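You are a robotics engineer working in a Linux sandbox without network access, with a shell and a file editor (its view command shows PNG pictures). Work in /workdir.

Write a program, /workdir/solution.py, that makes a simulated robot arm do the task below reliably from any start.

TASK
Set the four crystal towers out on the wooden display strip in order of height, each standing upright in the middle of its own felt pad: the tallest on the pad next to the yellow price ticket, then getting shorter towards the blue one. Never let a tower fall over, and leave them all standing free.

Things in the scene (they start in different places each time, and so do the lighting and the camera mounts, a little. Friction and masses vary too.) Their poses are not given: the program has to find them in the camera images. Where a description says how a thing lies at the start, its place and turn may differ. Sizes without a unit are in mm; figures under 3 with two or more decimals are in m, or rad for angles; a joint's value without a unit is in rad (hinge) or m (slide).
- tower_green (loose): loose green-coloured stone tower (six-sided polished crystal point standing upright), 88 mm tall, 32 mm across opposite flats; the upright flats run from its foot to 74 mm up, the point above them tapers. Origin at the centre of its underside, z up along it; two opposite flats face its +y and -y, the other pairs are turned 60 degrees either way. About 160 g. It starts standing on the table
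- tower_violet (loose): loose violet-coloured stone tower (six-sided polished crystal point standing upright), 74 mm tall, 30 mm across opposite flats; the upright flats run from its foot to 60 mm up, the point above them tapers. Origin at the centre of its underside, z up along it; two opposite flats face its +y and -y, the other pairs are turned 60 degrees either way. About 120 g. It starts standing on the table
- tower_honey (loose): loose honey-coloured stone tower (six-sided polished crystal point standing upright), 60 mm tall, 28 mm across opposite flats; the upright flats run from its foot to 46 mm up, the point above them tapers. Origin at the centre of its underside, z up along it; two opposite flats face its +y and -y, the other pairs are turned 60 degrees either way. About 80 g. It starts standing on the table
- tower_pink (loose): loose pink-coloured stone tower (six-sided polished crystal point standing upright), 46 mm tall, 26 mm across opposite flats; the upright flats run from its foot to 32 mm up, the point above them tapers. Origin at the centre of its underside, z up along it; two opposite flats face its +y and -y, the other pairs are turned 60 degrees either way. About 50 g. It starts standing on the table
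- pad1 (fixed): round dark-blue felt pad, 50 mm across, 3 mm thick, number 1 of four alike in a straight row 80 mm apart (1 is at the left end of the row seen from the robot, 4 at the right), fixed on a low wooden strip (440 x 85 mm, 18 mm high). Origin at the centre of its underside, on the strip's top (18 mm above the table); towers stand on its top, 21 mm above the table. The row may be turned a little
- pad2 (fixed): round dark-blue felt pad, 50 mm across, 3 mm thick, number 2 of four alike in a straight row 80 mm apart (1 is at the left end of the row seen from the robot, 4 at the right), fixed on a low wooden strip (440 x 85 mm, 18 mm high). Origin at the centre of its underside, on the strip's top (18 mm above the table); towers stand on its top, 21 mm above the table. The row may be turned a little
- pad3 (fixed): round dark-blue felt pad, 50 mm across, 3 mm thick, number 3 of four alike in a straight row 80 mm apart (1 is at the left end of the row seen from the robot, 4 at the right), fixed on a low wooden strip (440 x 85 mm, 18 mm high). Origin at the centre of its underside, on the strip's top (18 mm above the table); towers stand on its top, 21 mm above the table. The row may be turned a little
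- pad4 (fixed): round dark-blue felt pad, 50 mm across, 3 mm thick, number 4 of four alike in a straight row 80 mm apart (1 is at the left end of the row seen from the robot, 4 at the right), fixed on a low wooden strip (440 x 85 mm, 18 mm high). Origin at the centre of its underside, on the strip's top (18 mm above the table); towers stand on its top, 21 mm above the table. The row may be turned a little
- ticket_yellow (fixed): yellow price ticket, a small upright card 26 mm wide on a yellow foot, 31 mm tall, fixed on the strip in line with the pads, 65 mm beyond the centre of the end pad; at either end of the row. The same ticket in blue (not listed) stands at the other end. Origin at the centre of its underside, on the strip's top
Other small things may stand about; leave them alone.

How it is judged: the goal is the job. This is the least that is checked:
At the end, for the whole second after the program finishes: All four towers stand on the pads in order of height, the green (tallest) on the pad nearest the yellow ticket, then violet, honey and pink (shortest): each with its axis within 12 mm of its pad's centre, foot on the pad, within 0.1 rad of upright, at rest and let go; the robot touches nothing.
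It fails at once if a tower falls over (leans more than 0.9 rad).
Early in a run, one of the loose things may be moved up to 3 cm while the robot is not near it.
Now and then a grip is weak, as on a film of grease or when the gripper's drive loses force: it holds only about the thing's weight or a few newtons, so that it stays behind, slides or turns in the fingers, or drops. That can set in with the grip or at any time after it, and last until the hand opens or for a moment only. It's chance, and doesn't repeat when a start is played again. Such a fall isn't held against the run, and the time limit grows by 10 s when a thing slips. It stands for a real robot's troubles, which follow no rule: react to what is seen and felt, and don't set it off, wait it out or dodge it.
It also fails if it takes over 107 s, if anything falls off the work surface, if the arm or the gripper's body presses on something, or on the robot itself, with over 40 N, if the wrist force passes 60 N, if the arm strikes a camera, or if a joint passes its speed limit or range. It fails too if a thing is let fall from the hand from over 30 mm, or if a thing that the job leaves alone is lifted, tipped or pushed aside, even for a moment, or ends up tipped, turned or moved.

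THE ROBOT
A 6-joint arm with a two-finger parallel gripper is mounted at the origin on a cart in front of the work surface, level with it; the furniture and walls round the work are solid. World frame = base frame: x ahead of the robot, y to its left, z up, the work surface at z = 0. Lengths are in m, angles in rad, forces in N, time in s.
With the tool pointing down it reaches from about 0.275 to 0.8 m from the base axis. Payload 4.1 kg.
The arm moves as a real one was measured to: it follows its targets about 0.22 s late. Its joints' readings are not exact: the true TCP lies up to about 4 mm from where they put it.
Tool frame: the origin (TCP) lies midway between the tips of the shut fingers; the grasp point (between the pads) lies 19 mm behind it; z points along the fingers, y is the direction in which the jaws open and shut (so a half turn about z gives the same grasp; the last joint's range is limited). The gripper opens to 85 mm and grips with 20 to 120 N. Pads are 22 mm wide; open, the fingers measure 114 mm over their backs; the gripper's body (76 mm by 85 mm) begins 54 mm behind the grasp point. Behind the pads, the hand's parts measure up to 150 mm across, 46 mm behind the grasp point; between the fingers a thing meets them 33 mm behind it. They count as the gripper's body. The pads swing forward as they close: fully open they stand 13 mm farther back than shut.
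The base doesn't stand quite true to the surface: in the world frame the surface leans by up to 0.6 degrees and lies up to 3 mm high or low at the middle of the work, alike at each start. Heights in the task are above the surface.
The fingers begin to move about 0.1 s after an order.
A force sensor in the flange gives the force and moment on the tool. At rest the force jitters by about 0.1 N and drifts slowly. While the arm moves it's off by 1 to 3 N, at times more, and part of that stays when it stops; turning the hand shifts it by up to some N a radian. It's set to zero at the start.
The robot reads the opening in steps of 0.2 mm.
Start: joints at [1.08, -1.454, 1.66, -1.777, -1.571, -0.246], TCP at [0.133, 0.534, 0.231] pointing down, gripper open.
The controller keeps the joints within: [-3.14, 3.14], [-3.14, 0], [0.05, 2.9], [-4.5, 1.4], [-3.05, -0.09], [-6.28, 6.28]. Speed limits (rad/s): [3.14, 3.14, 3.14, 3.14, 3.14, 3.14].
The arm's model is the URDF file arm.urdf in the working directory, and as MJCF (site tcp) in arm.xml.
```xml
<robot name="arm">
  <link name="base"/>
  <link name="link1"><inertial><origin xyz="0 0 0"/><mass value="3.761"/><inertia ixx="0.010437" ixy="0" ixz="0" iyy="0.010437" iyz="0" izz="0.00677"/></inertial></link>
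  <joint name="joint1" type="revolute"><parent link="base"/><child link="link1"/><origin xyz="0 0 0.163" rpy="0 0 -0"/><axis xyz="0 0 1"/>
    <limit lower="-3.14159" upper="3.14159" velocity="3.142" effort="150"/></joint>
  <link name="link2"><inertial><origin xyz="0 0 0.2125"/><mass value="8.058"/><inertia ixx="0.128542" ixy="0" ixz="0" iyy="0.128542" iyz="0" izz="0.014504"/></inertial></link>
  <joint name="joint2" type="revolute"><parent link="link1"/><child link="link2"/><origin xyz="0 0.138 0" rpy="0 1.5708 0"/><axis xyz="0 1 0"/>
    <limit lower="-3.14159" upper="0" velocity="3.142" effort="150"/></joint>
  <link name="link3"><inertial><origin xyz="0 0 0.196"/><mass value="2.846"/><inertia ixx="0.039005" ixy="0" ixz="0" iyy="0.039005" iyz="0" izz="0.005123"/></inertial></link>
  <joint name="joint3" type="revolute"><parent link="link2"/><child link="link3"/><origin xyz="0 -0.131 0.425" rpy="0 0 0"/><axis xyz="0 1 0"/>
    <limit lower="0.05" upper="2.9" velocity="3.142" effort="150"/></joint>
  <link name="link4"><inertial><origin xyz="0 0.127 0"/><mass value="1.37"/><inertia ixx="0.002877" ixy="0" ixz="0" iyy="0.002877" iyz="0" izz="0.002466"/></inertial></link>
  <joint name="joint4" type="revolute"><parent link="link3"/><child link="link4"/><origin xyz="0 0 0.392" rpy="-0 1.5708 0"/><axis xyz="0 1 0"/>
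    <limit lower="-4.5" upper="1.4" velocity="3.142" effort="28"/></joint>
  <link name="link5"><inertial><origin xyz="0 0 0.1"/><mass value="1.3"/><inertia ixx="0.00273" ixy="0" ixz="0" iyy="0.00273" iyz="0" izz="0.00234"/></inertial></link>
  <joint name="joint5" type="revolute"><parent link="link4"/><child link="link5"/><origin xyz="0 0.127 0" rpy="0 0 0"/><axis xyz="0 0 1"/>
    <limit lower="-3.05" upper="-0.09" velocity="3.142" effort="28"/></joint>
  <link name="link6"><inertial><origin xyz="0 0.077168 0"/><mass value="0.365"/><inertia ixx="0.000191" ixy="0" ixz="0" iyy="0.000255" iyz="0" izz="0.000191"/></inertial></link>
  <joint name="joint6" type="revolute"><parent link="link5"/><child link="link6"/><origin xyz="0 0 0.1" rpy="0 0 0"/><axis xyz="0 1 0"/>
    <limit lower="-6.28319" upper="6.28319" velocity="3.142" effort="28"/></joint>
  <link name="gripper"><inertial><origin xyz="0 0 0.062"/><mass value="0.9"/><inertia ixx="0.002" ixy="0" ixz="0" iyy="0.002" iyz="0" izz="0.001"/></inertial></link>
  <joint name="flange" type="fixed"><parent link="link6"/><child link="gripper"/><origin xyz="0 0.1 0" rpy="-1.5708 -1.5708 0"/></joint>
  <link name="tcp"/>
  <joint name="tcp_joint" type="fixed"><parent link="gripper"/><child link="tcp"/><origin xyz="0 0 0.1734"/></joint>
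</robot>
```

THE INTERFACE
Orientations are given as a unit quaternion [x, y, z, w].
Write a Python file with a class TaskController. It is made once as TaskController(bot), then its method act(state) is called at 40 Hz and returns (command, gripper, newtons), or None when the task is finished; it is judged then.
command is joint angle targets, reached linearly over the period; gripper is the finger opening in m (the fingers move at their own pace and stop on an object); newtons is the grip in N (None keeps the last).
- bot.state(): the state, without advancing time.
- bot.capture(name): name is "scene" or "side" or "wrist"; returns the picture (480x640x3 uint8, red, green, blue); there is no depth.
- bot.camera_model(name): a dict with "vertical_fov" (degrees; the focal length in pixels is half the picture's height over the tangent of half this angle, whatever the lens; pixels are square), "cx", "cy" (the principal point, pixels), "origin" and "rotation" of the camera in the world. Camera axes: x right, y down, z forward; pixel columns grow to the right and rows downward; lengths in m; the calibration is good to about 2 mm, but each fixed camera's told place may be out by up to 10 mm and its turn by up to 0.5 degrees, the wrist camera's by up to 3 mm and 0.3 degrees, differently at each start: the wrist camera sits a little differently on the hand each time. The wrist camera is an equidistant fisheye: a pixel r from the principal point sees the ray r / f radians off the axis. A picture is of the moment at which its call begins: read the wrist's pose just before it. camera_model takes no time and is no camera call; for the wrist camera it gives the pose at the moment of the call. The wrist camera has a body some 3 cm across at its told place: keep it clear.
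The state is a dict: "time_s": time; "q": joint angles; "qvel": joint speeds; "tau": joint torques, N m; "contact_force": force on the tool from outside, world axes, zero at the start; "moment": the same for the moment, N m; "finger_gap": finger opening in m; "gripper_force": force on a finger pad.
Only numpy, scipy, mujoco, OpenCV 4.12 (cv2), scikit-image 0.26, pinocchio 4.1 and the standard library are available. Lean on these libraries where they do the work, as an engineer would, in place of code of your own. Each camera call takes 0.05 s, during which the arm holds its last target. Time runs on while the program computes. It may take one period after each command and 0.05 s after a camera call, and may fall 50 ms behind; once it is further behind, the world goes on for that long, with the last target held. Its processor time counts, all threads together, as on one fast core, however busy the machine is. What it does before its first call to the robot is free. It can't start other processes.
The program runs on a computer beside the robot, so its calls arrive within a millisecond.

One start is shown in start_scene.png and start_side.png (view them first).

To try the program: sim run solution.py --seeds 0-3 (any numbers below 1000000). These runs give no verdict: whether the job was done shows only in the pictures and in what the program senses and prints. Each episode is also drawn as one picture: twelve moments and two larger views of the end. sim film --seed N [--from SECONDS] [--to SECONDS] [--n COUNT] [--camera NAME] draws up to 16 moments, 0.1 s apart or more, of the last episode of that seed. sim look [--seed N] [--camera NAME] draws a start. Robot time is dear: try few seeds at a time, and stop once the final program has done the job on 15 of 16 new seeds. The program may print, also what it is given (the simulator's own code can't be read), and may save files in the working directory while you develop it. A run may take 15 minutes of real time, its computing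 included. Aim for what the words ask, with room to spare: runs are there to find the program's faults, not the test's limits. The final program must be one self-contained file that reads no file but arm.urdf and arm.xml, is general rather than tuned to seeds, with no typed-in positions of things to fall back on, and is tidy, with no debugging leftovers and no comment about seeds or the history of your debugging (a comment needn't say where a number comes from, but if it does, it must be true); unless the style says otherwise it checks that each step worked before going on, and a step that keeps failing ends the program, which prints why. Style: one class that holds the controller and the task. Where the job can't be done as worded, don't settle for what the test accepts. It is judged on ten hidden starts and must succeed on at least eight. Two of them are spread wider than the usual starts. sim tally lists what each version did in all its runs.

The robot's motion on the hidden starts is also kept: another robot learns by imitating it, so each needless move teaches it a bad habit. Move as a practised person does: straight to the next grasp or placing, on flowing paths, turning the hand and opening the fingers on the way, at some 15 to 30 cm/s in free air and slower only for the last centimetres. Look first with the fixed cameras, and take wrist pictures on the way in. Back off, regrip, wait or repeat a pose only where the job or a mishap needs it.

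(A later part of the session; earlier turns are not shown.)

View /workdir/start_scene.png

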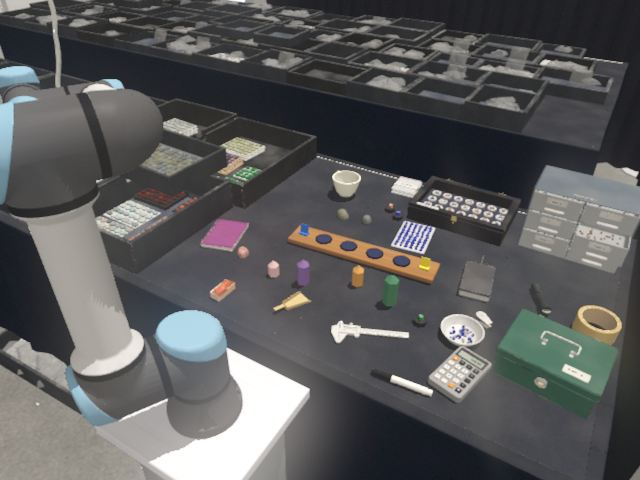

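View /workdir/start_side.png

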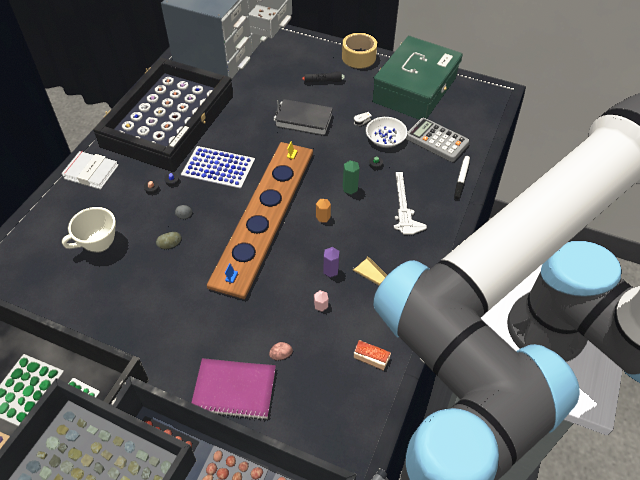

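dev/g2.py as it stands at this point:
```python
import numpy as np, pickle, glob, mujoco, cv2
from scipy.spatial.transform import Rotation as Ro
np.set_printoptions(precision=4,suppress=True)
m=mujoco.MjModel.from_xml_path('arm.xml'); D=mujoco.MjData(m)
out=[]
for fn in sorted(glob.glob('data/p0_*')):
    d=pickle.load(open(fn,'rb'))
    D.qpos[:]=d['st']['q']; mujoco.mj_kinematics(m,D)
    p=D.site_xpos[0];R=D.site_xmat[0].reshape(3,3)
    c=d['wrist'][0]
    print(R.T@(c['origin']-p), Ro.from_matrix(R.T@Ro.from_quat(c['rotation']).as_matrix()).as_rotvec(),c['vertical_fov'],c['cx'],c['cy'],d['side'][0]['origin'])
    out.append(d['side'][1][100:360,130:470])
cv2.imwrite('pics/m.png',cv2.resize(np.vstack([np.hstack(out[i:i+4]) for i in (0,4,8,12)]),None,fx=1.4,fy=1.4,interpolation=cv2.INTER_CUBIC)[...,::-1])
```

```bash
cd /workdir; cat > solution.py <<'E'
"""Set four crystal towers out on the display strip in order of height.

The fixed cameras find the strip and the towers. Wrist pictures taken on the way refine them by
fitting their outlines, and the moving hand blends the corrections in. Poses are 4x4 matrices.
"""
from types import SimpleNamespace

import cv2
import mujoco
import numpy as np
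from scipy.ndimage import uniform_filter1d
from scipy.spatial import KDTree
from scipy.spatial.transform import Rotation

DT = 0.025
UP = np.array([0.0, 0.0, 1.0])

# Towers, tallest first: height and width across the flats.
TOWERS = {"green": (0.088, 0.032), "violet": (0.074, 0.030),
          "honey": (0.060, 0.028), "pink": (0.046, 0.026)}
POINT_HEIGHT = 0.014

# The strip's frame lies in the middle of the row, level with the pads' tops; x runs from the
# yellow ticket to the blue one.
PAD_X = (-0.12, -0.04, 0.04, 0.12)
PAD_RADIUS, PAD_THICKNESS, PAD_TOP = 0.025, 0.003, 0.021
STRIP_HALF = (0.22, 0.0425)
TICKET_X, TICKET_TOP = 0.185, 0.028

# Hue and its tolerance in degrees, and the least chroma in grey levels.
COLOURS = {"green": (138, 35, 12), "violet": (274, 22, 24), "honey": (31, 14, 60),
           "pink": (354, 22, 16), "wood": (27, 18, 42), "yellow": (56, 10, 70),
           "blue": (214, 14, 60)}

GRASP_DEPTH = 0.019     # grasp point behind the TCP
FINGER_ROOM = 0.011     # between each open finger and the tower
GRIP = 30.0
MARGIN = 0.016          # kept from everything in transit

SPEED, ACCELERATION, BRAKING, TURN_RATE = 0.28, 0.9, 0.3, 1.6
TOUCH_SPEED, TOUCH_FORCE = 0.012, 2.5
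LEAD = 0.1              # targets run this far ahead, to offset the arm's lag
BLEND_RATE = 11.0       # how briskly a correction is blended into a move, 1/s
ATTEMPTS = 4


class TaskController:
    def __init__(self, bot):
        cv2.setNumThreads(1)
        self.model = mujoco.MjModel.from_xml_path("arm.xml")
        self.data = mujoco.MjData(self.model)
        self.bot = bot
        self.towers = [self.make_tower(name, x) for name, x in zip(TOWERS, PAD_X)]
        self.pads = [np.vstack([self.ring(PAD_RADIUS, 36, z) for z in (0, -PAD_THICKNESS)])
                     + [x, 0, 0] for x in PAD_X]
        self.strip = None
        self.strip_fixed = False    # has the wrist camera measured the strip yet?
        self.strip_seen_at = {}     # where each fixed camera puts the strip
        self.clutter = None         # points of other things, in the strip's frame
        self.mount_error = np.zeros(3)
        self.held = None
        self.in_hand = None
        self.state = self.q = self.target = None
        self.opening = 0.085
        self.script = self.run()

    def act(self, state):
        self.state = state
        try:
            return next(self.script, None)
        except RuntimeError as reason:
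            print(f"Giving up: {reason}")
            return None

    # ------------------------------------------------------------------ the task

    def run(self):
        self.q = np.array(self.state["q"])
        self.target = self.hand_pose()
        self.survey()
        for tower in self.towers:
            yield from self.set_out(tower)
        yield from self.withdraw()
        print("All four towers stand on their pads.")

    def set_out(self, tower):
        if not (yield from self.reach(tower)):
            raise RuntimeError("reach")
        if not (yield from self.grip(tower)):
            raise RuntimeError("grip")
        if not (yield from self.carry(tower)):
            raise RuntimeError("carry")
        yield from self.release(tower)

    def reach(self, tower):
        """Bring the open hand round the tower, looking at it on the way in."""
        began = self.state["time_s"]
        plan = SimpleNamespace(grasp=self.choose_grasp(tower, self.target))

        def look():
            self.track(self.look("wrist"))
            plan.grasp = self.choose_grasp(tower, plan.grasp)

        arrived = yield from self.travel(lambda: plan.grasp, look, tower.opening,
                                         ready=lambda: tower.seen > began)
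        return arrived

    def grip(self, tower):
        """Close on the tower; the opening tells whether it is between the pads."""
        yield from self.settle(0.004)
        self.opening = 0.0
        yield self.command(self.target)
        self.track_fixed(self.look("side"))
        for _ in range(60):
            gap = self.state["finger_gap"]
            yield self.command(self.target)
            if self.state["gripper_force"] > 0.5 * GRIP and gap - self.state["finger_gap"] < 3e-4:
                break
        tower.gap = self.state["finger_gap"]
        if not -0.003 < tower.gap - tower.width < 0.006:
            return False
        self.held = tower
        self.in_hand = np.linalg.inv(self.hand_pose()) @ tower.pose
        self.in_hand[1, 3] = 0.0
        return True

    def carry(self, tower):
        """Take the held tower to its pad and lower it until the pad is felt."""
        turn = self.choose_placing(tower)

        def goal():
            return self.pose(self.pad_centre(tower) + 0.002 * UP) @ turn @ np.linalg.inv(self.in_hand)

        def look():
            view = self.look("wrist")
            self.track_held(view)
            self.track(view)

        if not (yield from self.travel(goal, look, 0.0, end_speed=TOUCH_SPEED)):
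            return False
        return (yield from self.touch_down())

    def touch_down(self):
        """Creep down until the force rises, then take the load off again."""
        forces = [self.state["contact_force"][2]]
        for _ in range(int(0.02 / TOUCH_SPEED / DT)):
            self.target = self.pose(-TOUCH_SPEED * DT * UP) @ self.target
            yield self.command(self.target)
            forces.append(self.state["contact_force"][2])
            if forces[-1] - min(forces[-12:]) > TOUCH_FORCE:
                self.target[2, 3] = self.hand_pose()[2, 3]
                return True
        return False

    def release(self, tower):
        tower.pose = self.hand_pose() @ self.in_hand
        self.held = None
        self.opening = tower.opening
        for _ in range(40):
            yield self.command(self.target)
            if self.state["finger_gap"] > tower.gap + 0.004:
                break

    def withdraw(self):
        clear = self.pose(0.07 * UP) @ self.target
        yield from self.travel(lambda: clear, lambda: None, self.opening, straight=True)
        yield from self.settle(0.002)
        self.track(self.look("wrist"))

    # ------------------------------------------------------------------ choosing poses

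    def choose_grasp(self, tower, near):
        """The grasp across a pair of flats that has room round it and needs the least turning."""
        height = max(tower.height - 0.022, 0.028) - GRASP_DEPTH
        hand = self.hand_points(tower.opening)
        options = [tower.pose @ self.pose(height * UP, Rotation.from_euler("xz", [np.pi, turn]))
                   for turn in np.arange(6) * np.pi / 3]
        options = [grasp for grasp in options if self.wrist_turn(grasp) < 2.0]
        return min(options, key=lambda grasp: (
            self.angle(near, grasp) + 0.4 * self.wrist_turn(grasp)
            + self.crowding(self.apply(grasp, hand), tower)))

    def choose_placing(self, tower):
        """The upright turn of the held tower that leaves room to open the hand at its pad."""
        hand = self.hand_points(tower.opening)
        spot = self.pose(self.pad_centre(tower))
        to_hand = np.linalg.inv(self.in_hand)
        now = self.target @ self.in_hand
        heading = np.arctan2(now[1, 1], now[0, 1]) - np.pi / 2
        options = [self.pose(turn=Rotation.from_euler("z", heading + change))
                   for change in np.arange(-12, 12) * np.pi / 12]

        def cost(turn):
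            placing = spot @ turn @ to_hand
            return (self.angle(self.target, placing) + 3 * max(self.wrist_turn(placing) - 1.2, 0)
                    + self.crowding(self.apply(placing, hand), tower))

        return min(options, key=cost)

    def crowding(self, points, tower):
        """The price, in radians of turning, of coming close to other things."""
        return 300 * max(MARGIN - self.clearance(points, tower), 0)

    def clearance(self, points, ignored=None):
        """The least distance from the points to the towers, the strip and the clutter."""
        local = self.apply(np.linalg.inv(self.strip), points)
        low = local[local[:, 2] < 0.05]
        room = 2 * MARGIN
        if len(low):
            x, y, z = abs(low[:, 0]), abs(low[:, 1]), low[:, 2]
            board = np.c_[x - STRIP_HALF[0], y - STRIP_HALF[1], z]
            ticket = np.c_[abs(x - TICKET_X) - 0.01, y - 0.013, z - TICKET_TOP]
            room = min(np.linalg.norm(np.maximum(np.vstack([board, ticket]), 0), axis=1).min(),
                       self.clutter.query(low, distance_upper_bound=room)[0].min(), room)
        for tower in self.towers:
            if tower is not ignored:
                offset, axis = points - tower.pose[:3, 3], tower.pose[:3, 2]
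                along = np.clip(offset @ axis, 0, tower.height - POINT_HEIGHT)
                distance = np.linalg.norm(offset - along[:, None] * axis, axis=1).min()
                room = min(room, distance - tower.radius - tower.doubt)
        return room

    def pad_centre(self, tower):
        return self.apply(self.strip, np.array([tower.pad_x, 0, 0]))

    @staticmethod
    def wrist_turn(hand):
        """How far the hand is turned from having its camera on the side away from the base."""
        outward = np.arctan2(hand[1, 3], hand[0, 3])
        heading = np.arctan2(hand[0, 1], -hand[1, 1])
        return abs((heading - outward + np.pi) % (2 * np.pi) - np.pi)

    # ------------------------------------------------------------------ moving

    def travel(self, goal, look, opening, ready=lambda: True, end_speed=0.0, straight=False):
        """Fly to goal(), which may shift as look() takes pictures. False if it had to stop short.

        The hand comes down round its goal only once ready() holds and it is lined up.
        """
        planned = goal()
        path = self.plan_path(self.target, planned, opening, straight)
        track = self.time_path(path, end_speed)
        shots = list(np.arange(track.entry + 0.1, 0.3, -0.4)[:5])
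        shift, shift_rate = np.zeros(6), np.zeros(6)
        clock, pace, waited = 0.0, 1.0, 0.0
        before, elapsed = self.target, DT
        while clock < track.duration:
            wanted = self.difference(goal(), planned)
            error = wanted - shift
            lined_up = np.linalg.norm(error[:2]) < 0.008 and np.linalg.norm(error[3:]) < 0.25
            waiting = track.entry - 0.15 < clock < track.entry + 0.1 and not (ready() and lined_up)
            pace = float(np.clip(pace + (-0.15 if waiting else 0.1), 0, 1))
            if pace == 0:
                waited += DT
                if waited > 1.5:
                    return False
                if not ready() and round(waited / DT) % 12 == 0:
                    shots.append(clock)
            shoot = bool(shots) and clock >= shots[-1]
            # A picture holds the target for two periods: the steps either side make up for it.
            elapsed += DT * shoot
            clock += pace * elapsed
            for _ in range(round(elapsed / DT)):
                shift_rate += DT * BLEND_RATE * (BLEND_RATE * (wanted - shift) - 2 * shift_rate)
                shift += DT * shift_rate
            self.target, share = self.sample(path, np.interp(clock, track.times, track.distances))
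            self.target = self.displace(self.target, share * shift)
            if share > 0.15:
                self.opening = opening
            yield self.command(self.displace(self.target, self.difference(self.target, before) * LEAD / elapsed))
            before, elapsed = self.target, DT
            if shoot:
                shots.pop()
                look()
                elapsed += DT
            if self.held and self.state["finger_gap"] < self.held.gap - 0.003:
                return False
        return True

    def plan_path(self, start, end, opening, straight):
        """An arch that leaves and arrives in a straight line, raised until it is clear."""
        a, b = start[:3, 3], end[:3, 3]
        turn = self.difference(end, start)[3:]
        u = np.linspace(0, 1, 41)[:, None]
        if straight:
            return self.make_path(start, turn, a + u * (b - a), u[:, 0], 40)
        body = self.hand_points(opening if self.held is None else self.held.gap)
        if self.held:
            body = np.vstack([body, self.apply(self.in_hand, self.held.corners)])
            leave, arrive = 0.025 * UP, 0.02 * UP
        else:
            leave, arrive = -0.036 * start[:3, 2], -0.042 * end[:3, 2]
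        aloft = a[2] > 0.17
        if aloft:
            leave = np.zeros(3)
        span = np.linalg.norm((b - a)[:2])
        blend = u * u * (3 - 2 * u)
        for raised in np.arange(0, 0.12, 0.012):
            first, last = a + leave * (1 + raised * 8), b + arrive * (1 + raised * 8)
            level = max(first[2], last[2]) + min(0.012 + 0.1 * span, 0.04) + raised
            handles = [np.r_[first[:2], level], np.r_[last[:2], level]]
            if aloft:
                handles = [first + 0.4 * np.r_[(b - a)[:2], 0], np.r_[last[:2], max(first[2], last[2] + 0.05)]]
            arch = ((1 - u) ** 3 * first + 3 * (1 - u) ** 2 * u * handles[0]
                    + 3 * (1 - u) * u ** 2 * handles[1] + u ** 3 * last)
            turns = (Rotation.from_rotvec(blend[::2] * turn).as_matrix() @ start[:3, :3])
            swept = body @ turns.transpose(0, 2, 1) + arch[::2, None]
            needed = min(MARGIN, 0.9 * self.clearance(swept[[0, -1]].reshape(-1, 3), self.held))
            if self.clearance(swept.reshape(-1, 3), self.held) >= needed:
                break
        ramp = np.linspace(0, 1, 12, endpoint=False)[:, None]
        lead_in = (a + ramp * (first - a))[:0 if aloft else None]
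        points = np.vstack([lead_in, arch, (b + ramp * (last - b))[::-1]])
        shares = np.r_[np.zeros(len(lead_in)), blend[:, 0], np.ones(12)]
        return self.make_path(start, turn, points, shares, len(points) - 13)

    @staticmethod
    def make_path(start, turn, points, shares, entry):
        """shares: how much of the turn is done at each point; entry: where the last straight begins."""
        distances = np.r_[0, np.cumsum(np.linalg.norm(np.diff(points, axis=0), axis=1) + 1e-6)]
        return SimpleNamespace(start=start, turn=turn, points=points, shares=shares,
                               distances=distances, entry=entry)

    @staticmethod
    def time_path(path, end_speed):
        """Distance against time, within the limits on speed, acceleration and turning."""
        s = path.distances
        steps = np.diff(s)
        bend = np.linalg.norm(np.gradient(np.gradient(path.points, s, axis=0), s, axis=0), axis=1)
        twist = np.linalg.norm(path.turn) * np.gradient(path.shares, s)
        speed = np.minimum(np.sqrt(ACCELERATION / (bend + 1e-6)), TURN_RATE / (twist + 1e-6))
        left = s[-1] - s
        gentle = np.minimum(left, 0.015)
        stopping = np.sqrt(end_speed ** 2 + 2 * BRAKING * gentle + 2 * ACCELERATION * (left - gentle))
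        speed = np.minimum(np.minimum(speed, SPEED), stopping)
        speed[0] = 0
        for i, step in enumerate(steps):
            speed[i + 1] = min(speed[i + 1], np.sqrt(speed[i] ** 2 + 2 * ACCELERATION * step))
        for i, step in reversed(list(enumerate(steps))):
            speed[i] = min(speed[i], np.sqrt(speed[i + 1] ** 2 + 2 * ACCELERATION * step))
        when = np.r_[0, np.cumsum(2 * steps / (speed[1:] + speed[:-1]))] + 0.05
        times = np.arange(0, when[-1] + 0.075, 0.005)
        distances = uniform_filter1d(np.interp(times, when, s), 25, mode="nearest")
        return SimpleNamespace(times=times, distances=distances, duration=times[-1],
                               entry=when[path.entry])

    def sample(self, path, distance):
        point = [np.interp(distance, path.distances, axis) for axis in path.points.T]
        share = np.interp(distance, path.distances, path.shares)
        return self.displace(path.start, np.r_[point - path.start[:3, 3], share * path.turn]), share

    def settle(self, tolerance):
        for _ in range(20):
            if np.linalg.norm((self.hand_pose() - self.target)[:3, 3]) < tolerance:
                break
            yield self.command(self.target)

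    def command(self, hand):
        """The order that takes the hand to a pose, by Newton steps from the last joint targets."""
        q, jacobian = self.q.copy(), np.zeros((6, 6))
        for _ in range(3):
            error = self.difference(hand, self.hand_pose(q))
            mujoco.mj_comPos(self.model, self.data)
            mujoco.mj_jacSite(self.model, self.data, jacobian[:3], jacobian[3:], 0)
            q += np.linalg.solve(jacobian.T @ jacobian + 1e-5 * np.eye(6), jacobian.T @ error)
        step = q - self.q
        self.q = self.q + step / max(1.0, abs(step).max() / 0.12)
        return self.q, self.opening, GRIP

    def hand_pose(self, q=None):
        self.data.qpos[:] = self.state["q"] if q is None else q
        mujoco.mj_kinematics(self.model, self.data)
        hand = self.pose(self.data.site_xpos[0])
        hand[:3, :3] = self.data.site_xmat[0].reshape(3, 3)
        return hand

    # ------------------------------------------------------------------ first look

    def survey(self):
        """Find the strip, the towers and the clutter with the fixed cameras."""
        views = [self.look("side"), self.look("scene")]
        self.calibrate_wrist(self.look("wrist"))
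        self.find_strip(views)
        for tower in self.towers:
            if not self.find_tower(tower, views):
                raise RuntimeError(f"the {tower.name} tower is not to be seen")
        self.map_clutter(views)

    def calibrate_wrist(self, view):
        """Tell where the camera sits on the hand from the bright edges of the open fingers."""
        half_gap, face = view.gap / 2 + 0.0013, 0.011
        y, z = np.meshgrid(half_gap + np.linspace(-0.006, 0.006, 61), np.linspace(-0.044, -0.026, 10))
        edges = []
        for side in (-1, 1):
            points = self.apply(view.hand, np.stack([np.full_like(y, face), side * y, z], axis=-1))
            profile = self.pick(view.image, self.project(view, points)).mean(axis=(0, 2))
            edges.append(y[0, np.argmax(uniform_filter1d(np.gradient(profile), 3))])
        camera = self.apply(np.linalg.inv(view.hand), view.origin)
        scale = 2 * half_gap / sum(edges)
        error = [(scale - 1) * (camera[0] - face), scale * (edges[0] + camera[1]) - half_gap - camera[1], 0]
        self.mount_error = np.clip(error, -0.004, 0.004)

    def find_strip(self, views):
        """Find four pads in a row in a top view, and which end has the yellow ticket."""
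        cell = 0.004
        grid = np.stack(np.meshgrid(np.arange(0.15, 1.0, cell), np.arange(-0.6, 0.6, cell), [PAD_TOP],
                                    indexing="ij"), axis=-1)[:, :, 0]
        radius = np.hypot(*np.mgrid[-10:11, -10:11]) * cell
        disc, rim = radius < PAD_RADIUS - 0.002, (radius > PAD_RADIUS + 0.002) & (radius < 0.04)
        headings = np.pi / 2 + np.linspace(-0.8, 0.8, 54)
        found = []
        for view in views:
            wood = self.colour(self.pick(view.image, self.project(view, grid)), "wood")
            pad = cv2.filter2D(wood, -1, rim / rim.sum() - disc / disc.sum())
            rows = []
            for heading in headings:
                offsets = np.rint(np.outer(PAD_X, [np.cos(heading), np.sin(heading)]) / cell).astype(int)
                rows.append(sum(pad[30 + i:i - 31, 30 + j:j - 31] for i, j in offsets) / 4)
            rows, centres = np.array(rows), grid[30:-31, 30:-31]
            if found:
                rows *= np.linalg.norm(centres - found[0][:3, 3], axis=-1) < 0.045
            k, i, j = np.unravel_index(rows.argmax(), rows.shape)
            if not found and rows[k, i, j] < 0.5:
                raise RuntimeError("the display strip is not to be seen")
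            rough = self.pose(centres[i, j], Rotation.from_euler("z", headings[k]))
            found.append(self.fit(view, self.pads, rough, "pad", [0.01, 0.01, 0, 0, 0, 0.05]).pose)
        self.strip = found[0].copy()
        self.strip[:3, 3] = 0.6 * found[0][:3, 3] + 0.4 * found[1][:3, 3]
        ticket = np.stack(np.meshgrid(np.linspace(-0.015, 0.015, 9), np.linspace(-0.015, 0.015, 9),
                                      [0.005, 0.015]), axis=-1).reshape(1, -1, 3)
        vote = 0.0
        for view, strip in zip(views, found):
            self.strip_seen_at[view.name] = strip[:3, 3]
            view.origin = view.origin + self.strip[:3, 3] - strip[:3, 3]
            for end in (-1, 1):
                points = self.apply(self.strip, ticket + [end * TICKET_X, 0, 0])
                patch = self.pick(view.image, self.project(view, points))
                vote += end * (self.colour(patch, "blue") - self.colour(patch, "yellow")).mean()
        if abs(vote) < 0.1:
            raise RuntimeError("the price tickets are not to be seen")
        if vote < 0:
            self.strip = self.strip @ self.pose(turn=Rotation.from_euler("z", np.pi))

    def find_tower(self, tower, views):
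        """Of the places that look like the standing tower in one view, take the best in both."""
        cell = 0.004
        table = self.strip[2, 3] - PAD_TOP
        grid = np.stack(np.meshgrid(np.arange(0.2, 0.85, cell), np.arange(-0.5, 0.5, cell), [table],
                                    indexing="ij"), axis=-1)[:, :, 0]
        middle = grid.mean(axis=(0, 1))
        total = 0
        for view in views:
            outline = self.project(view, tower.corners + middle)
            centre = self.project(view, middle + tower.height / 2 * UP)
            corner = np.floor(outline.min(axis=0)).astype(int) - 4
            template = self.template([outline - corner], 3)
            evidence = self.evidence(view, view.image, np.zeros(2), 1, tower.name)
            score = cv2.filter2D(evidence, -1, template, anchor=tuple(np.rint(centre - corner).astype(int)))
            total = total + np.maximum(self.pick(score, self.project(view, grid + tower.height / 2 * UP)), 0)
        total *= np.linalg.norm(grid[..., :2], axis=-1) < 0.82
        best = np.unravel_index(total.argmax(), total.shape)
        tower.pose, tower.doubt = self.pose(grid[best]), 0.008
        tower.pose = self.fit_any_turn(views[0], tower, tower.pose, [0.002, 0.002, 0, 0, 0, 0.3]).pose
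        return total[best] > 0.6

    def map_clutter(self, views):
        """Keep the low points that both cameras see something at, apart from towers and strip."""
        grid = np.stack(np.meshgrid(np.arange(0.2, 0.85, 0.006), np.arange(-0.5, 0.5, 0.006),
                                    [0.006, 0.014, 0.022, 0.03]), axis=-1).reshape(-1, 4, 3)
        taken = True
        for view in views:
            seen = self.pick(view.image, self.project(view, grid)).astype(np.float32)
            taken &= abs(seen - np.median(seen[::7], axis=(0, 1))).max(axis=-1) > 45
        points = grid[taken]
        for tower in self.towers:
            points = points[np.linalg.norm(points[:, :2] - tower.pose[:2, 3], axis=1) > tower.radius + 0.014]
        local = self.apply(np.linalg.inv(self.strip), points)
        self.clutter = KDTree(local[(abs(local[:, :2]) > np.add(STRIP_HALF, 0.012)).any(axis=1)])

    # ------------------------------------------------------------------ keeping track

    def track(self, view):
        """Refine the strip and the free towers from a wrist picture."""
        self.track_strip(view)
        for tower in self.towers:
            if tower is not self.held:
                self.track_tower(view, tower)

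    def track_strip(self, view):
        hidden = self.hidden(view, None)
        guess, spread = self.strip, [0.002, 0.002, 0.0015, 0.002, 0.004, 0.005]
        if not self.strip_fixed:
            score, guess = self.match(view, self.pads, guess, "pad", hidden, 0.03)
            spread = [0.01, 0.01, 0.005, 0.002, 0.005, 0.02]
            if score < 0.3:
                return
        fit = self.fit(view, self.pads, guess, "pad", spread, hidden)
        if fit.quality < 0.7 or fit.visible < (0.12 if self.strip_fixed else 0.4):
            return
        if not self.strip_fixed:
            for tower in self.towers:
                if tower.doubt:
                    tower.pose = self.pose((fit.pose - self.strip)[:3, 3]) @ tower.pose
        self.strip, self.strip_fixed = fit.pose, True

    def track_tower(self, view, tower):
        hidden = self.hidden(view, tower)
        score, guess = self.match(view, [tower.corners], tower.pose, tower.name, hidden, 0.045)
        if score < 0.4:
            return
        spread = [0.005, 0.005, 0.0015, 0, 0, 0.3]
        fit = self.fit(view, [tower.corners], guess, tower.name, spread, hidden)
        if fit.quality < 0.85:
            fit = self.fit_any_turn(view, tower, guess, spread, hidden)
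        if fit.quality > 0.65 and fit.visible > 0.65:
            tower.pose, tower.doubt, tower.seen = fit.pose, 0.0, view.time

    def track_fixed(self, view):
        """Notice from a fixed camera whether a waiting tower has been moved."""
        for tower in self.towers:
            score, found = self.match(view, [tower.corners], tower.pose, tower.name, None, 0.045)
            if score > 0.75 and np.linalg.norm((found - tower.pose)[:3, 3]) > 0.012 + tower.doubt:
                tower.pose, tower.doubt = found, 0.005

    def track_held(self, view):
        tower = self.held
        fit = self.fit(view, [tower.corners], view.hand @ self.in_hand, tower.name,
                       [0.002, 0.0005, 0.005, 0, 0.05, 0], self.hidden(view, tower))
        tower.pose = view.hand @ self.in_hand
        return fit

    # ------------------------------------------------------------------ pictures

    def look(self, name):
        state, camera = self.bot.state(), self.bot.camera_model(name)
        image = self.bot.capture(name)
        hand, origin = self.hand_pose(state["q"]), np.array(camera["origin"])
        if name == "wrist":
            origin += hand[:3, :3] @ self.mount_error
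        elif name in self.strip_seen_at:
            origin += self.strip[:3, 3] - self.strip_seen_at[name]
        return SimpleNamespace(
            name=name, image=image, origin=origin, axes=Rotation.from_quat(camera["rotation"]).as_matrix(),
            focal=image.shape[0] / 2 / np.tan(np.radians(camera["vertical_fov"]) / 2),
            centre=np.array([camera["cx"], camera["cy"]]), hand=hand, gap=state["finger_gap"],
            time=state["time_s"], level=float(np.median(image[::8, ::8, 1])))

    @staticmethod
    def project(view, points):
        local = (points - view.origin) @ view.axes
        if view.name == "wrist":
            off_axis = np.hypot(local[..., 0], local[..., 1]) + 1e-9
            scale = np.arctan2(off_axis, local[..., 2]) / off_axis
        else:
            scale = 1 / local[..., 2]
        return view.centre + view.focal * scale[..., None] * local[..., :2]

    @staticmethod
    def back_project(view, pixel, height):
        """The point at the given height that a pixel sees."""
        x, y = (pixel - view.centre) / view.focal
        r = np.hypot(x, y) + 1e-9
        ray = view.axes @ [x, y, r / np.tan(r) if view.name == "wrist" else 1.0]
        return view.origin + ray * (height - view.origin[2]) / ray[2]

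    @staticmethod
    def pick(image, pixels, outside=0):
        return cv2.remap(image, pixels.astype(np.float32), None, cv2.INTER_LINEAR, borderValue=outside)

    @classmethod
    def colour(cls, image, name, level=0.0):
        """How much each pixel looks like the named thing, 0 to 1; level is the table's brightness."""
        if name == "pad":
            return 1 - cls.colour(image, "wood")
        hue, saturation, value = cv2.split(cv2.cvtColor(image, cv2.COLOR_RGB2HSV_FULL).astype(np.float32))
        wanted, tolerance, least = COLOURS[name]
        clipped = np.clip((value - 240) / 10, 0, 1)     # overexposure shifts the hue
        off_hue = abs((hue * (360 / 256) - wanted + 180) % 360 - 180) - tolerance - 14 * clipped
        chroma = saturation * value / 255
        likeness = np.clip(0.5 - off_hue / 6, 0, 1) * np.clip(2 * chroma / least - 1.5, 0, 1)
        if name == "pink":
            likeness *= np.clip((125 - saturation) / 20, 0, 1) * np.clip((value / (level + 1) - 1.4) / 0.3, 0, 1)
            likeness = np.maximum(likeness, 0.7 * clipped * (chroma < 25))
        return likeness

    def evidence(self, view, image, corner, scale, name):
        """Half a vote for or against the named thing at each pixel of a cut-out of the view."""
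        votes = self.colour(image, name, view.level) - 0.5
        if name == "honey":     # the wood has the same colour, so it abstains
            x, y = np.add(STRIP_HALF, 0.003)
            plan = np.array([(a, b, c) for a in (-x, x) for b in (-y, y) for c in (-PAD_TOP, 0)])
            lengths = [plan * [1 / 8, 1, 1] + [x * k / 8, 0, 0] for k in range(-7, 8, 2)]
            wood = np.zeros(votes.shape, np.uint8)
            for parts, value in ((lengths, 1), (self.pads, 0)):
                self.draw(wood, (self.project(view, self.apply(self.strip, np.array(parts))) - corner) / scale, value)
            votes[(wood > 0) & (votes > 0)] = 0
        return votes

    @staticmethod
    def draw(canvas, outlines, value=1):
        for outline in outlines:
            hull = cv2.convexHull(np.rint(16 * outline).astype(np.int32))
            cv2.fillConvexPoly(canvas, hull, value, shift=4)
        return canvas

    def template(self, outlines, rim):
        """Weights that add up votes to 1 for a shape that fills the outlines and no more."""
        width, height = np.ceil(np.max(outlines, axis=(0, 1))).astype(int) + rim + 2
        inside = self.draw(np.zeros((height, width), np.uint8), outlines)
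        around = cv2.dilate(inside, np.ones((2 * rim + 1,) * 2, np.uint8)) - inside
        return (inside / inside.sum() - around / around.sum()).astype(np.float32)

    def hidden(self, view, subject):
        """The pixels of a wrist picture that the hand or a tower other than the subject may cover."""
        parts = [self.apply(view.hand, part) for part in self.hand_parts(view.gap)]
        parts += [self.apply(tower.pose, tower.corners) for tower in self.towers if tower is not subject]
        mask = self.draw(np.zeros(view.image.shape[:2], np.uint8), [self.project(view, part) for part in parts], 255)
        return cv2.dilate(mask, np.ones((7, 7), np.uint8))

    def match(self, view, parts, pose, name, hidden, reach):
        """Slide a thing's silhouette over the picture: the best score, and the pose it means."""
        points = self.apply(pose, np.array(parts))
        middle = points.mean(axis=(0, 1))
        outlines, centre = self.project(view, points), self.project(view, middle)
        if abs(centre - view.centre).max() > 400:
            return 0.0, pose
        scale, rim = (3 if view.name == "wrist" else 1), 3
        room = int(reach * view.focal / np.linalg.norm(middle - view.origin) / scale) + 1
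        corner = np.floor(outlines.min(axis=(0, 1))) - (rim + 1) * scale
        template = self.template((outlines - corner) / scale, rim)
        corner -= room * scale
        rows, columns = np.indices(np.add(template.shape, 2 * room))
        pixels = np.dstack([columns, rows]) * scale + corner
        votes = self.evidence(view, self.pick(view.image, pixels), corner, scale, name)
        votes[self.pick(np.zeros_like(view.image[..., 0]) if hidden is None else hidden, pixels, 255) > 0] = 0
        _, score, _, best = cv2.minMaxLoc(cv2.matchTemplate(votes, template, cv2.TM_CCORR))
        found = self.back_project(view, centre + (np.array(best) - room) * scale, middle[2])
        return score, self.pose(found - middle) @ pose

    def fit_any_turn(self, view, tower, pose, spread, hidden=None):
        starts = [pose @ self.pose(turn=Rotation.from_euler("z", turn)) for turn in (0, 0.35, -0.35)]
        return max((self.fit(view, [tower.corners], start, tower.name, spread, hidden) for start in starts),
                   key=lambda fit: fit.quality)

    def fit(self, view, parts, guess, name, spread, hidden=None):
        """Fit the outline of convex parts to the picture's edges.

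        spread: how far the guess may be out along and about the thing's own axes.
        The result has the pose, the share of the outline in view and the share of that which fits.
        """
        result = SimpleNamespace(pose=guess, visible=0.0, quality=0.0)
        spread, change = np.array(spread), np.zeros(6)
        for reach in (9, 6, 4, 3) if view.name == "wrist" else (4, 3, 2):
            points, normals = self.outline(view, parts, result.pose)
            pixels = self.project(view, points)
            offsets, visible, found = self.find_edges(view, pixels, normals, name, reach, hidden)
            if found.sum() < 8:
                return SimpleNamespace(pose=guess, visible=visible.mean(), quality=0.0)
            axes = result.pose[:3, :3]
            nudged = self.project(view, points + 1e-4 * axes.T[:, None])
            slope = ((nudged - pixels) * normals).sum(axis=-1).T / 1e-4
            levers = (points - result.pose[:3, 3]) @ axes
            jacobian = (np.hstack([slope, np.cross(levers, slope)]) * spread)[found]
            step, misfit = np.zeros(6), offsets[found]
            for width in (reach, reach / 3, 1.0):
                weighted = jacobian.T / (1 + (misfit / width) ** 2) * 8 / len(misfit)
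                step = np.linalg.solve(weighted @ jacobian + 0.25 * np.eye(6),
                                       weighted @ offsets[found] - 0.25 * change)
                misfit = offsets[found] - jacobian @ step
            change += step
            result.pose = guess @ self.pose((change * spread)[:3], Rotation.from_rotvec((change * spread)[3:]))
        result.visible = visible.mean()
        result.quality = np.clip(1.5 - abs(misfit) / 1.2, 0, 1).sum() / visible.sum()
        return result

    def outline(self, view, parts, pose):
        """Points along the silhouettes of convex parts, with their outward normals in the picture."""
        points, normals = [], []
        for part in parts:
            corners = self.apply(pose, part)
            pixels = self.project(view, corners)
            hull = cv2.convexHull(pixels.astype(np.float32), returnPoints=False)[:, 0]
            hull = np.r_[hull, hull[0]]
            sides = np.diff(pixels[hull], axis=0)
            lengths = np.linalg.norm(sides, axis=1) + 1e-9
            ends = np.r_[0, np.cumsum(lengths)]
            along = (np.arange(64) + 0.5) / 64 * ends[-1]
            side = np.searchsorted(ends, along) - 1
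            points.append(np.column_stack([np.interp(along, ends, axis) for axis in corners[hull].T]))
            normals.append(sides[side, ::-1] * [1, -1] / lengths[side, None])
        return np.vstack(points), np.vstack(normals)

    def find_edges(self, view, pixels, normals, name, reach, hidden):
        """Along each normal, the offset of the sharpest edge that has the thing's colour inside."""
        steps = np.arange(-reach - 2, reach + 2.25, 0.5)
        lines = pixels[:, None] + steps[:, None] * normals[:, None]
        if hidden is None:
            hidden = np.zeros_like(view.image[..., 0])
        visible = self.pick(hidden, lines[:, abs(steps) <= 3], 255).max(axis=1) == 0
        samples = self.pick(view.image, lines)
        likeness = self.colour(samples, name, view.level)
        samples = samples.astype(np.float32)
        contrast = np.linalg.norm(samples[:, 5:-3] - samples[:, 3:-5], axis=-1)
        strength = np.sqrt(contrast) * likeness[:, :-8] * (1 - 0.75 * likeness[:, 8:]) * (contrast > 4)
        best = strength.argmax(axis=1)
        rows = np.arange(len(best))[:, None]
        window = np.clip(best[:, None] + np.arange(-2, 3), 0, contrast.shape[1] - 1)
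        weights = contrast[rows, window] ** 3 + 1e-9
        offsets = (steps[4:-4][window] * weights).sum(axis=1) / weights.sum(axis=1)
        return offsets, visible, visible & (strength.max(axis=1) > 0.5)

    # ------------------------------------------------------------------ shapes and poses

    def make_tower(self, name, pad_x):
        height, width = TOWERS[name]
        radius = width / np.sqrt(3)
        corners = np.vstack([self.ring(radius, 6, 0), self.ring(radius, 6, height - POINT_HEIGHT),
                             self.ring(0.002, 6, height)])
        return SimpleNamespace(name=name, height=height, width=width, radius=radius, corners=corners,
                               pad_x=pad_x, opening=width + 2 * FINGER_ROOM, gap=width,
                               pose=None, doubt=0.0, seen=-1.0)

    @staticmethod
    def hand_parts(gap):
        """Convex pieces of the hand in the tool frame, each a section in y and z given a thickness."""
        y = gap / 2
        z = -0.013 * (gap / 0.085) ** 3     # the pads swing back as they open
        finger = [
            (0.011, [(y, z), (y + 0.008, z), (y + 0.008, z - 0.038), (y, z - 0.038)]),
            (0.008, [(y + 0.008, z - 0.014), (y + 0.015, z - 0.022), (y + 0.015, z - 0.045), (y + 0.008, z - 0.045)]),
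            (0.018, [(y + 0.002, z - 0.044), (y + 0.031, z - 0.046), (0.068, -0.105), (0.01, -0.1)])]
        pieces = [(half, [(side * a, b) for a, b in section]) for side in (-1, 1) for half, section in finger]
        pieces.append((0.038, [(-0.043, -0.073), (0.043, -0.073), (0.043, -0.13), (-0.043, -0.13)]))
        return np.array([[(x, a, b) for x in (-half, half) for a, b in section] for half, section in pieces])

    def hand_points(self, gap):
        """Corners and edge midpoints of the hand's pieces, and the underside of its camera."""
        parts = self.hand_parts(gap)
        corners = parts.reshape(-1, 2, 4, 3)
        midpoints = (corners + np.roll(corners, 1, axis=2)) / 2
        points = np.vstack([parts.reshape(-1, 3), midpoints.reshape(-1, 3), corners.mean(axis=1).reshape(-1, 3),
                            self.ring(0.018, 6, -0.125) + [0.072, 0, 0]])
        return points[(points[:, 2] > -0.11) | (points[:, 0] > 0.05)]

    @staticmethod
    def ring(radius, count, z):
        angles = np.arange(count) * 2 * np.pi / count
        return np.c_[radius * np.cos(angles), radius * np.sin(angles), np.full(count, z)]

    @staticmethod
    def pose(position=(0, 0, 0), turn=None):
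        matrix = np.eye(4)
        matrix[:3, 3] = position
        if turn is not None:
            matrix[:3, :3] = turn.as_matrix()
        return matrix

    @staticmethod
    def apply(pose, points):
        return points @ pose[:3, :3].T + pose[:3, 3]

    @staticmethod
    def difference(a, b):
        """The shift and the rotation vector, in world axes, that take pose b to pose a."""
        return np.r_[(a - b)[:3, 3], Rotation.from_matrix(a[:3, :3] @ b[:3, :3].T).as_rotvec()]

    @classmethod
    def displace(cls, pose, change):
        moved = cls.pose(pose[:3, 3] + change[:3])
        moved[:3, :3] = Rotation.from_rotvec(change[3:]).as_matrix() @ pose[:3, :3]
        return moved

    @classmethod
    def angle(cls, a, b):
        return np.linalg.norm(cls.difference(a, b)[3:])
E
cat > dev/off.py <<'E'
import sys,pickle,glob,time,numpy as np,cv2
sys.path.insert(0,'/workdir')
import solution as S
np.set_printoptions(precision=4,suppress=True,linewidth=200)
class Bot:
    def __init__(s): s.d={}; s.st=None
    def state(s): return s.st
    def camera_model(s,n): return s.d[n][0]
    def capture(s,n): return s.d[n][1]
def overlay(c,v,k=1,hid=False):
    im=cv2.resize(v.image,None,fx=k,fy=k,interpolation=cv2.INTER_CUBIC)
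    if hid:
        h=c.draw(np.zeros(v.image.shape[:2],'u1'),[c.project(v,c.apply(v.hand,p)) for p in c.hand_parts(v.gap)])
        cv2.drawContours(im,[x*k for x in cv2.findContours(h,cv2.RETR_LIST,cv2.CHAIN_APPROX_NONE)[0]],-1,(0,255,255),1)
    for parts,pose in [([t.corners],t.pose) for t in c.towers]+[(c.pads,c.strip)]:
        p,n=c.outline(v,parts,pose)
        for u in ((c.project(v,p)+.5)*k-.5)[::2]:
            if abs(u).max()<5000: cv2.circle(im,tuple(np.rint(u).astype(int)),0 if k==1 and v.name!='wrist' else 1,(255,0,0),-1)
    return im
def yaw(T): return np.degrees(np.arctan2(T[1,0],T[0,0]))
if __name__=='__main__':
    out=[]
    for fn in sorted(glob.glob('data/p0_*')):
        d=pickle.load(open(fn,'rb')); b=Bot(); b.d=d; b.st=d['st']; c=S.TaskController(b); c.state=b.st
        t=time.process_time(); c.survey(); t=time.process_time()-t
        print(f'{t:.3f}',c.mount_error*1e3,c.strip[:2,3],round(yaw(c.strip),1),(c.strip_seen_at['side']-c.strip_seen_at['scene'])[:2]*1e3,[w.pose[:2,3] for w in c.towers],c.clutter.n)
        v=c.look('side'); im=overlay(c,v,2)
        for u in c.project(v,c.apply(c.strip,c.clutter.data)): cv2.circle(im,tuple(np.rint(u*2).astype(int)),0,(0,255,255),-1)
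        u=c.project(v,c.pad_centre(c.towers[0])); cv2.circle(im,tuple(np.rint(u*2).astype(int)),5,(255,255,0),-1)
        out.append(im[220:780,380:880])
    cv2.imwrite('pics/m.png',np.vstack([np.hstack(out[i:i+4]) for i in (0,4,8,12)])[...,::-1])
E
python3 dev/off.py
```

View /workdir/pics/m.png

```text
0.218 [ 0.8485 -0.8654  0.    ] [0.6319 0.0443] -100.9 [-13.7915  14.0683] [array([0.4409, 0.1172]), array([0.5514, 0.158 ]), array([ 0.4995, -0.1289]), array([ 0.4381, -0.207 ])] 5236
0.214 [-0.8256 -0.9337  0.    ] [ 0.6416 -0.055 ] 96.7 [-10.4649  11.7979] [array([0.4873, 0.0671]), array([0.4174, 0.0954]), array([ 0.5507, -0.1481]), array([ 0.492 , -0.0606])] 5775
0.216 [ 1.7206 -0.5214  0.    ] [0.619  0.0923] 79.7 [31.54    2.8383] [array([ 0.4599, -0.1153]), array([0.3891, 0.2144]), array([0.4619, 0.1189]), array([ 0.5438, -0.2952])] 5500
0.214 [-1.7611  0.4042  0.    ] [0.6396 0.1191] 83.2 [-0.7521  7.4535] [array([ 0.4383, -0.1411]), array([ 0.5764, -0.1946]), array([0.3759, 0.2877]), array([ 0.4639, -0.0329])] 5880
0.210 [ 0.563  -0.4398  0.    ] [ 0.6334 -0.0414] -81.2 [  1.004  -15.7014] [array([0.5097, 0.0078]), array([0.4364, 0.0718]), array([0.4818, 0.1805]), array([ 0.3431, -0.292 ])] 5199
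0.213 [-0.5529 -1.1538  0.    ] [0.6161 0.0327] -95.4 [-11.6478  -4.2783] [array([0.4545, 0.0783]), array([ 0.4205, -0.1067]), array([0.5054, 0.1513]), array([ 0.4583, -0.2093])] 5490
0.230 [-1.3638  2.8253  0.    ] [ 0.6129 -0.0198] -100.4 [-8.7673 11.1226] [array([0.5219, 0.0038]), array([0.4267, 0.0638]), array([0.5092, 0.2276]), array([ 0.4734, -0.0989])] 5918
0.202 [-0.961  0.16   0.   ] [0.6183 0.0679] 92.0 [  5.7308 -10.7715] [array([ 0.4915, -0.0473]), array([ 0.5134, -0.1383]), array([0.3845, 0.2127]), array([ 0.4313, -0.1944])] 5526
0.204 [1.5735 0.0018 0.    ] [ 0.6555 -0.0475] -99.2 [13.8194  3.5532] [array([0.5789, 0.0792]), array([0.4653, 0.1088]), array([0.4527, 0.0391]), array([ 0.45  , -0.2097])] 5914
0.204 [0.2802 2.1921 0.    ] [0.6128 0.0639] -79.8 [-8.8481 -7.7046] [array([0.4072, 0.1503]), array([ 0.4422, -0.0116]), array([0.5086, 0.1447]), array([ 0.515 , -0.1111])] 5378
0.206 [-1.3638  0.0873  0.    ] [0.5746 0.0079] 80.6 [ 2.3585 -0.8949] [array([0.4554, 0.1114]), array([0.4169, 0.1632]), array([ 0.4505, -0.1161]), array([ 0.4132, -0.1721])] 5352
0.209 [-2.7955 -0.4891  0.    ] [0.6461 0.0461] 85.3 [ 2.1911 -1.3743] [array([0.5366, 0.1447]), array([ 0.5003, -0.1645]), array([ 0.5461, -0.0113]), array([ 0.4208, -0.0611])] 6498
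0.216 [-0.6895 -0.6479  0.    ] [0.6516 0.079 ] -93.1 [ -9.3485 -12.8689] [array([0.4683, 0.001 ]), array([ 0.4587, -0.1448]), array([0.5618, 0.1353]), array([0.5598, 0.0225])] 5551
0.219 [0.  1.4 0. ] [0.6243 0.0402] -83.4 [-18.2073 -17.3401] [array([0.4831, 0.0214]), array([ 0.5182, -0.1249]), array([0.376 , 0.2629]), array([ 0.5179, -0.2144])] 5395
0.218 [-0.8256  1.0394  0.    ] [0.6586 0.0492] -96.0 [10.4099  7.2105] [array([0.5095, 0.0202]), array([ 0.5399, -0.1356]), array([ 0.4819, -0.1739]), array([0.3557, 0.2441])] 5638
0.219 [0.9921 2.0704 0.    ] [0.6758 0.081 ] 82.1 [-20.7471   5.6301] [array([0.5394, 0.1148]), array([ 0.5217, -0.1742]), array([0.536 , 0.2512]), array([ 0.4206, -0.1019])] 5042
```

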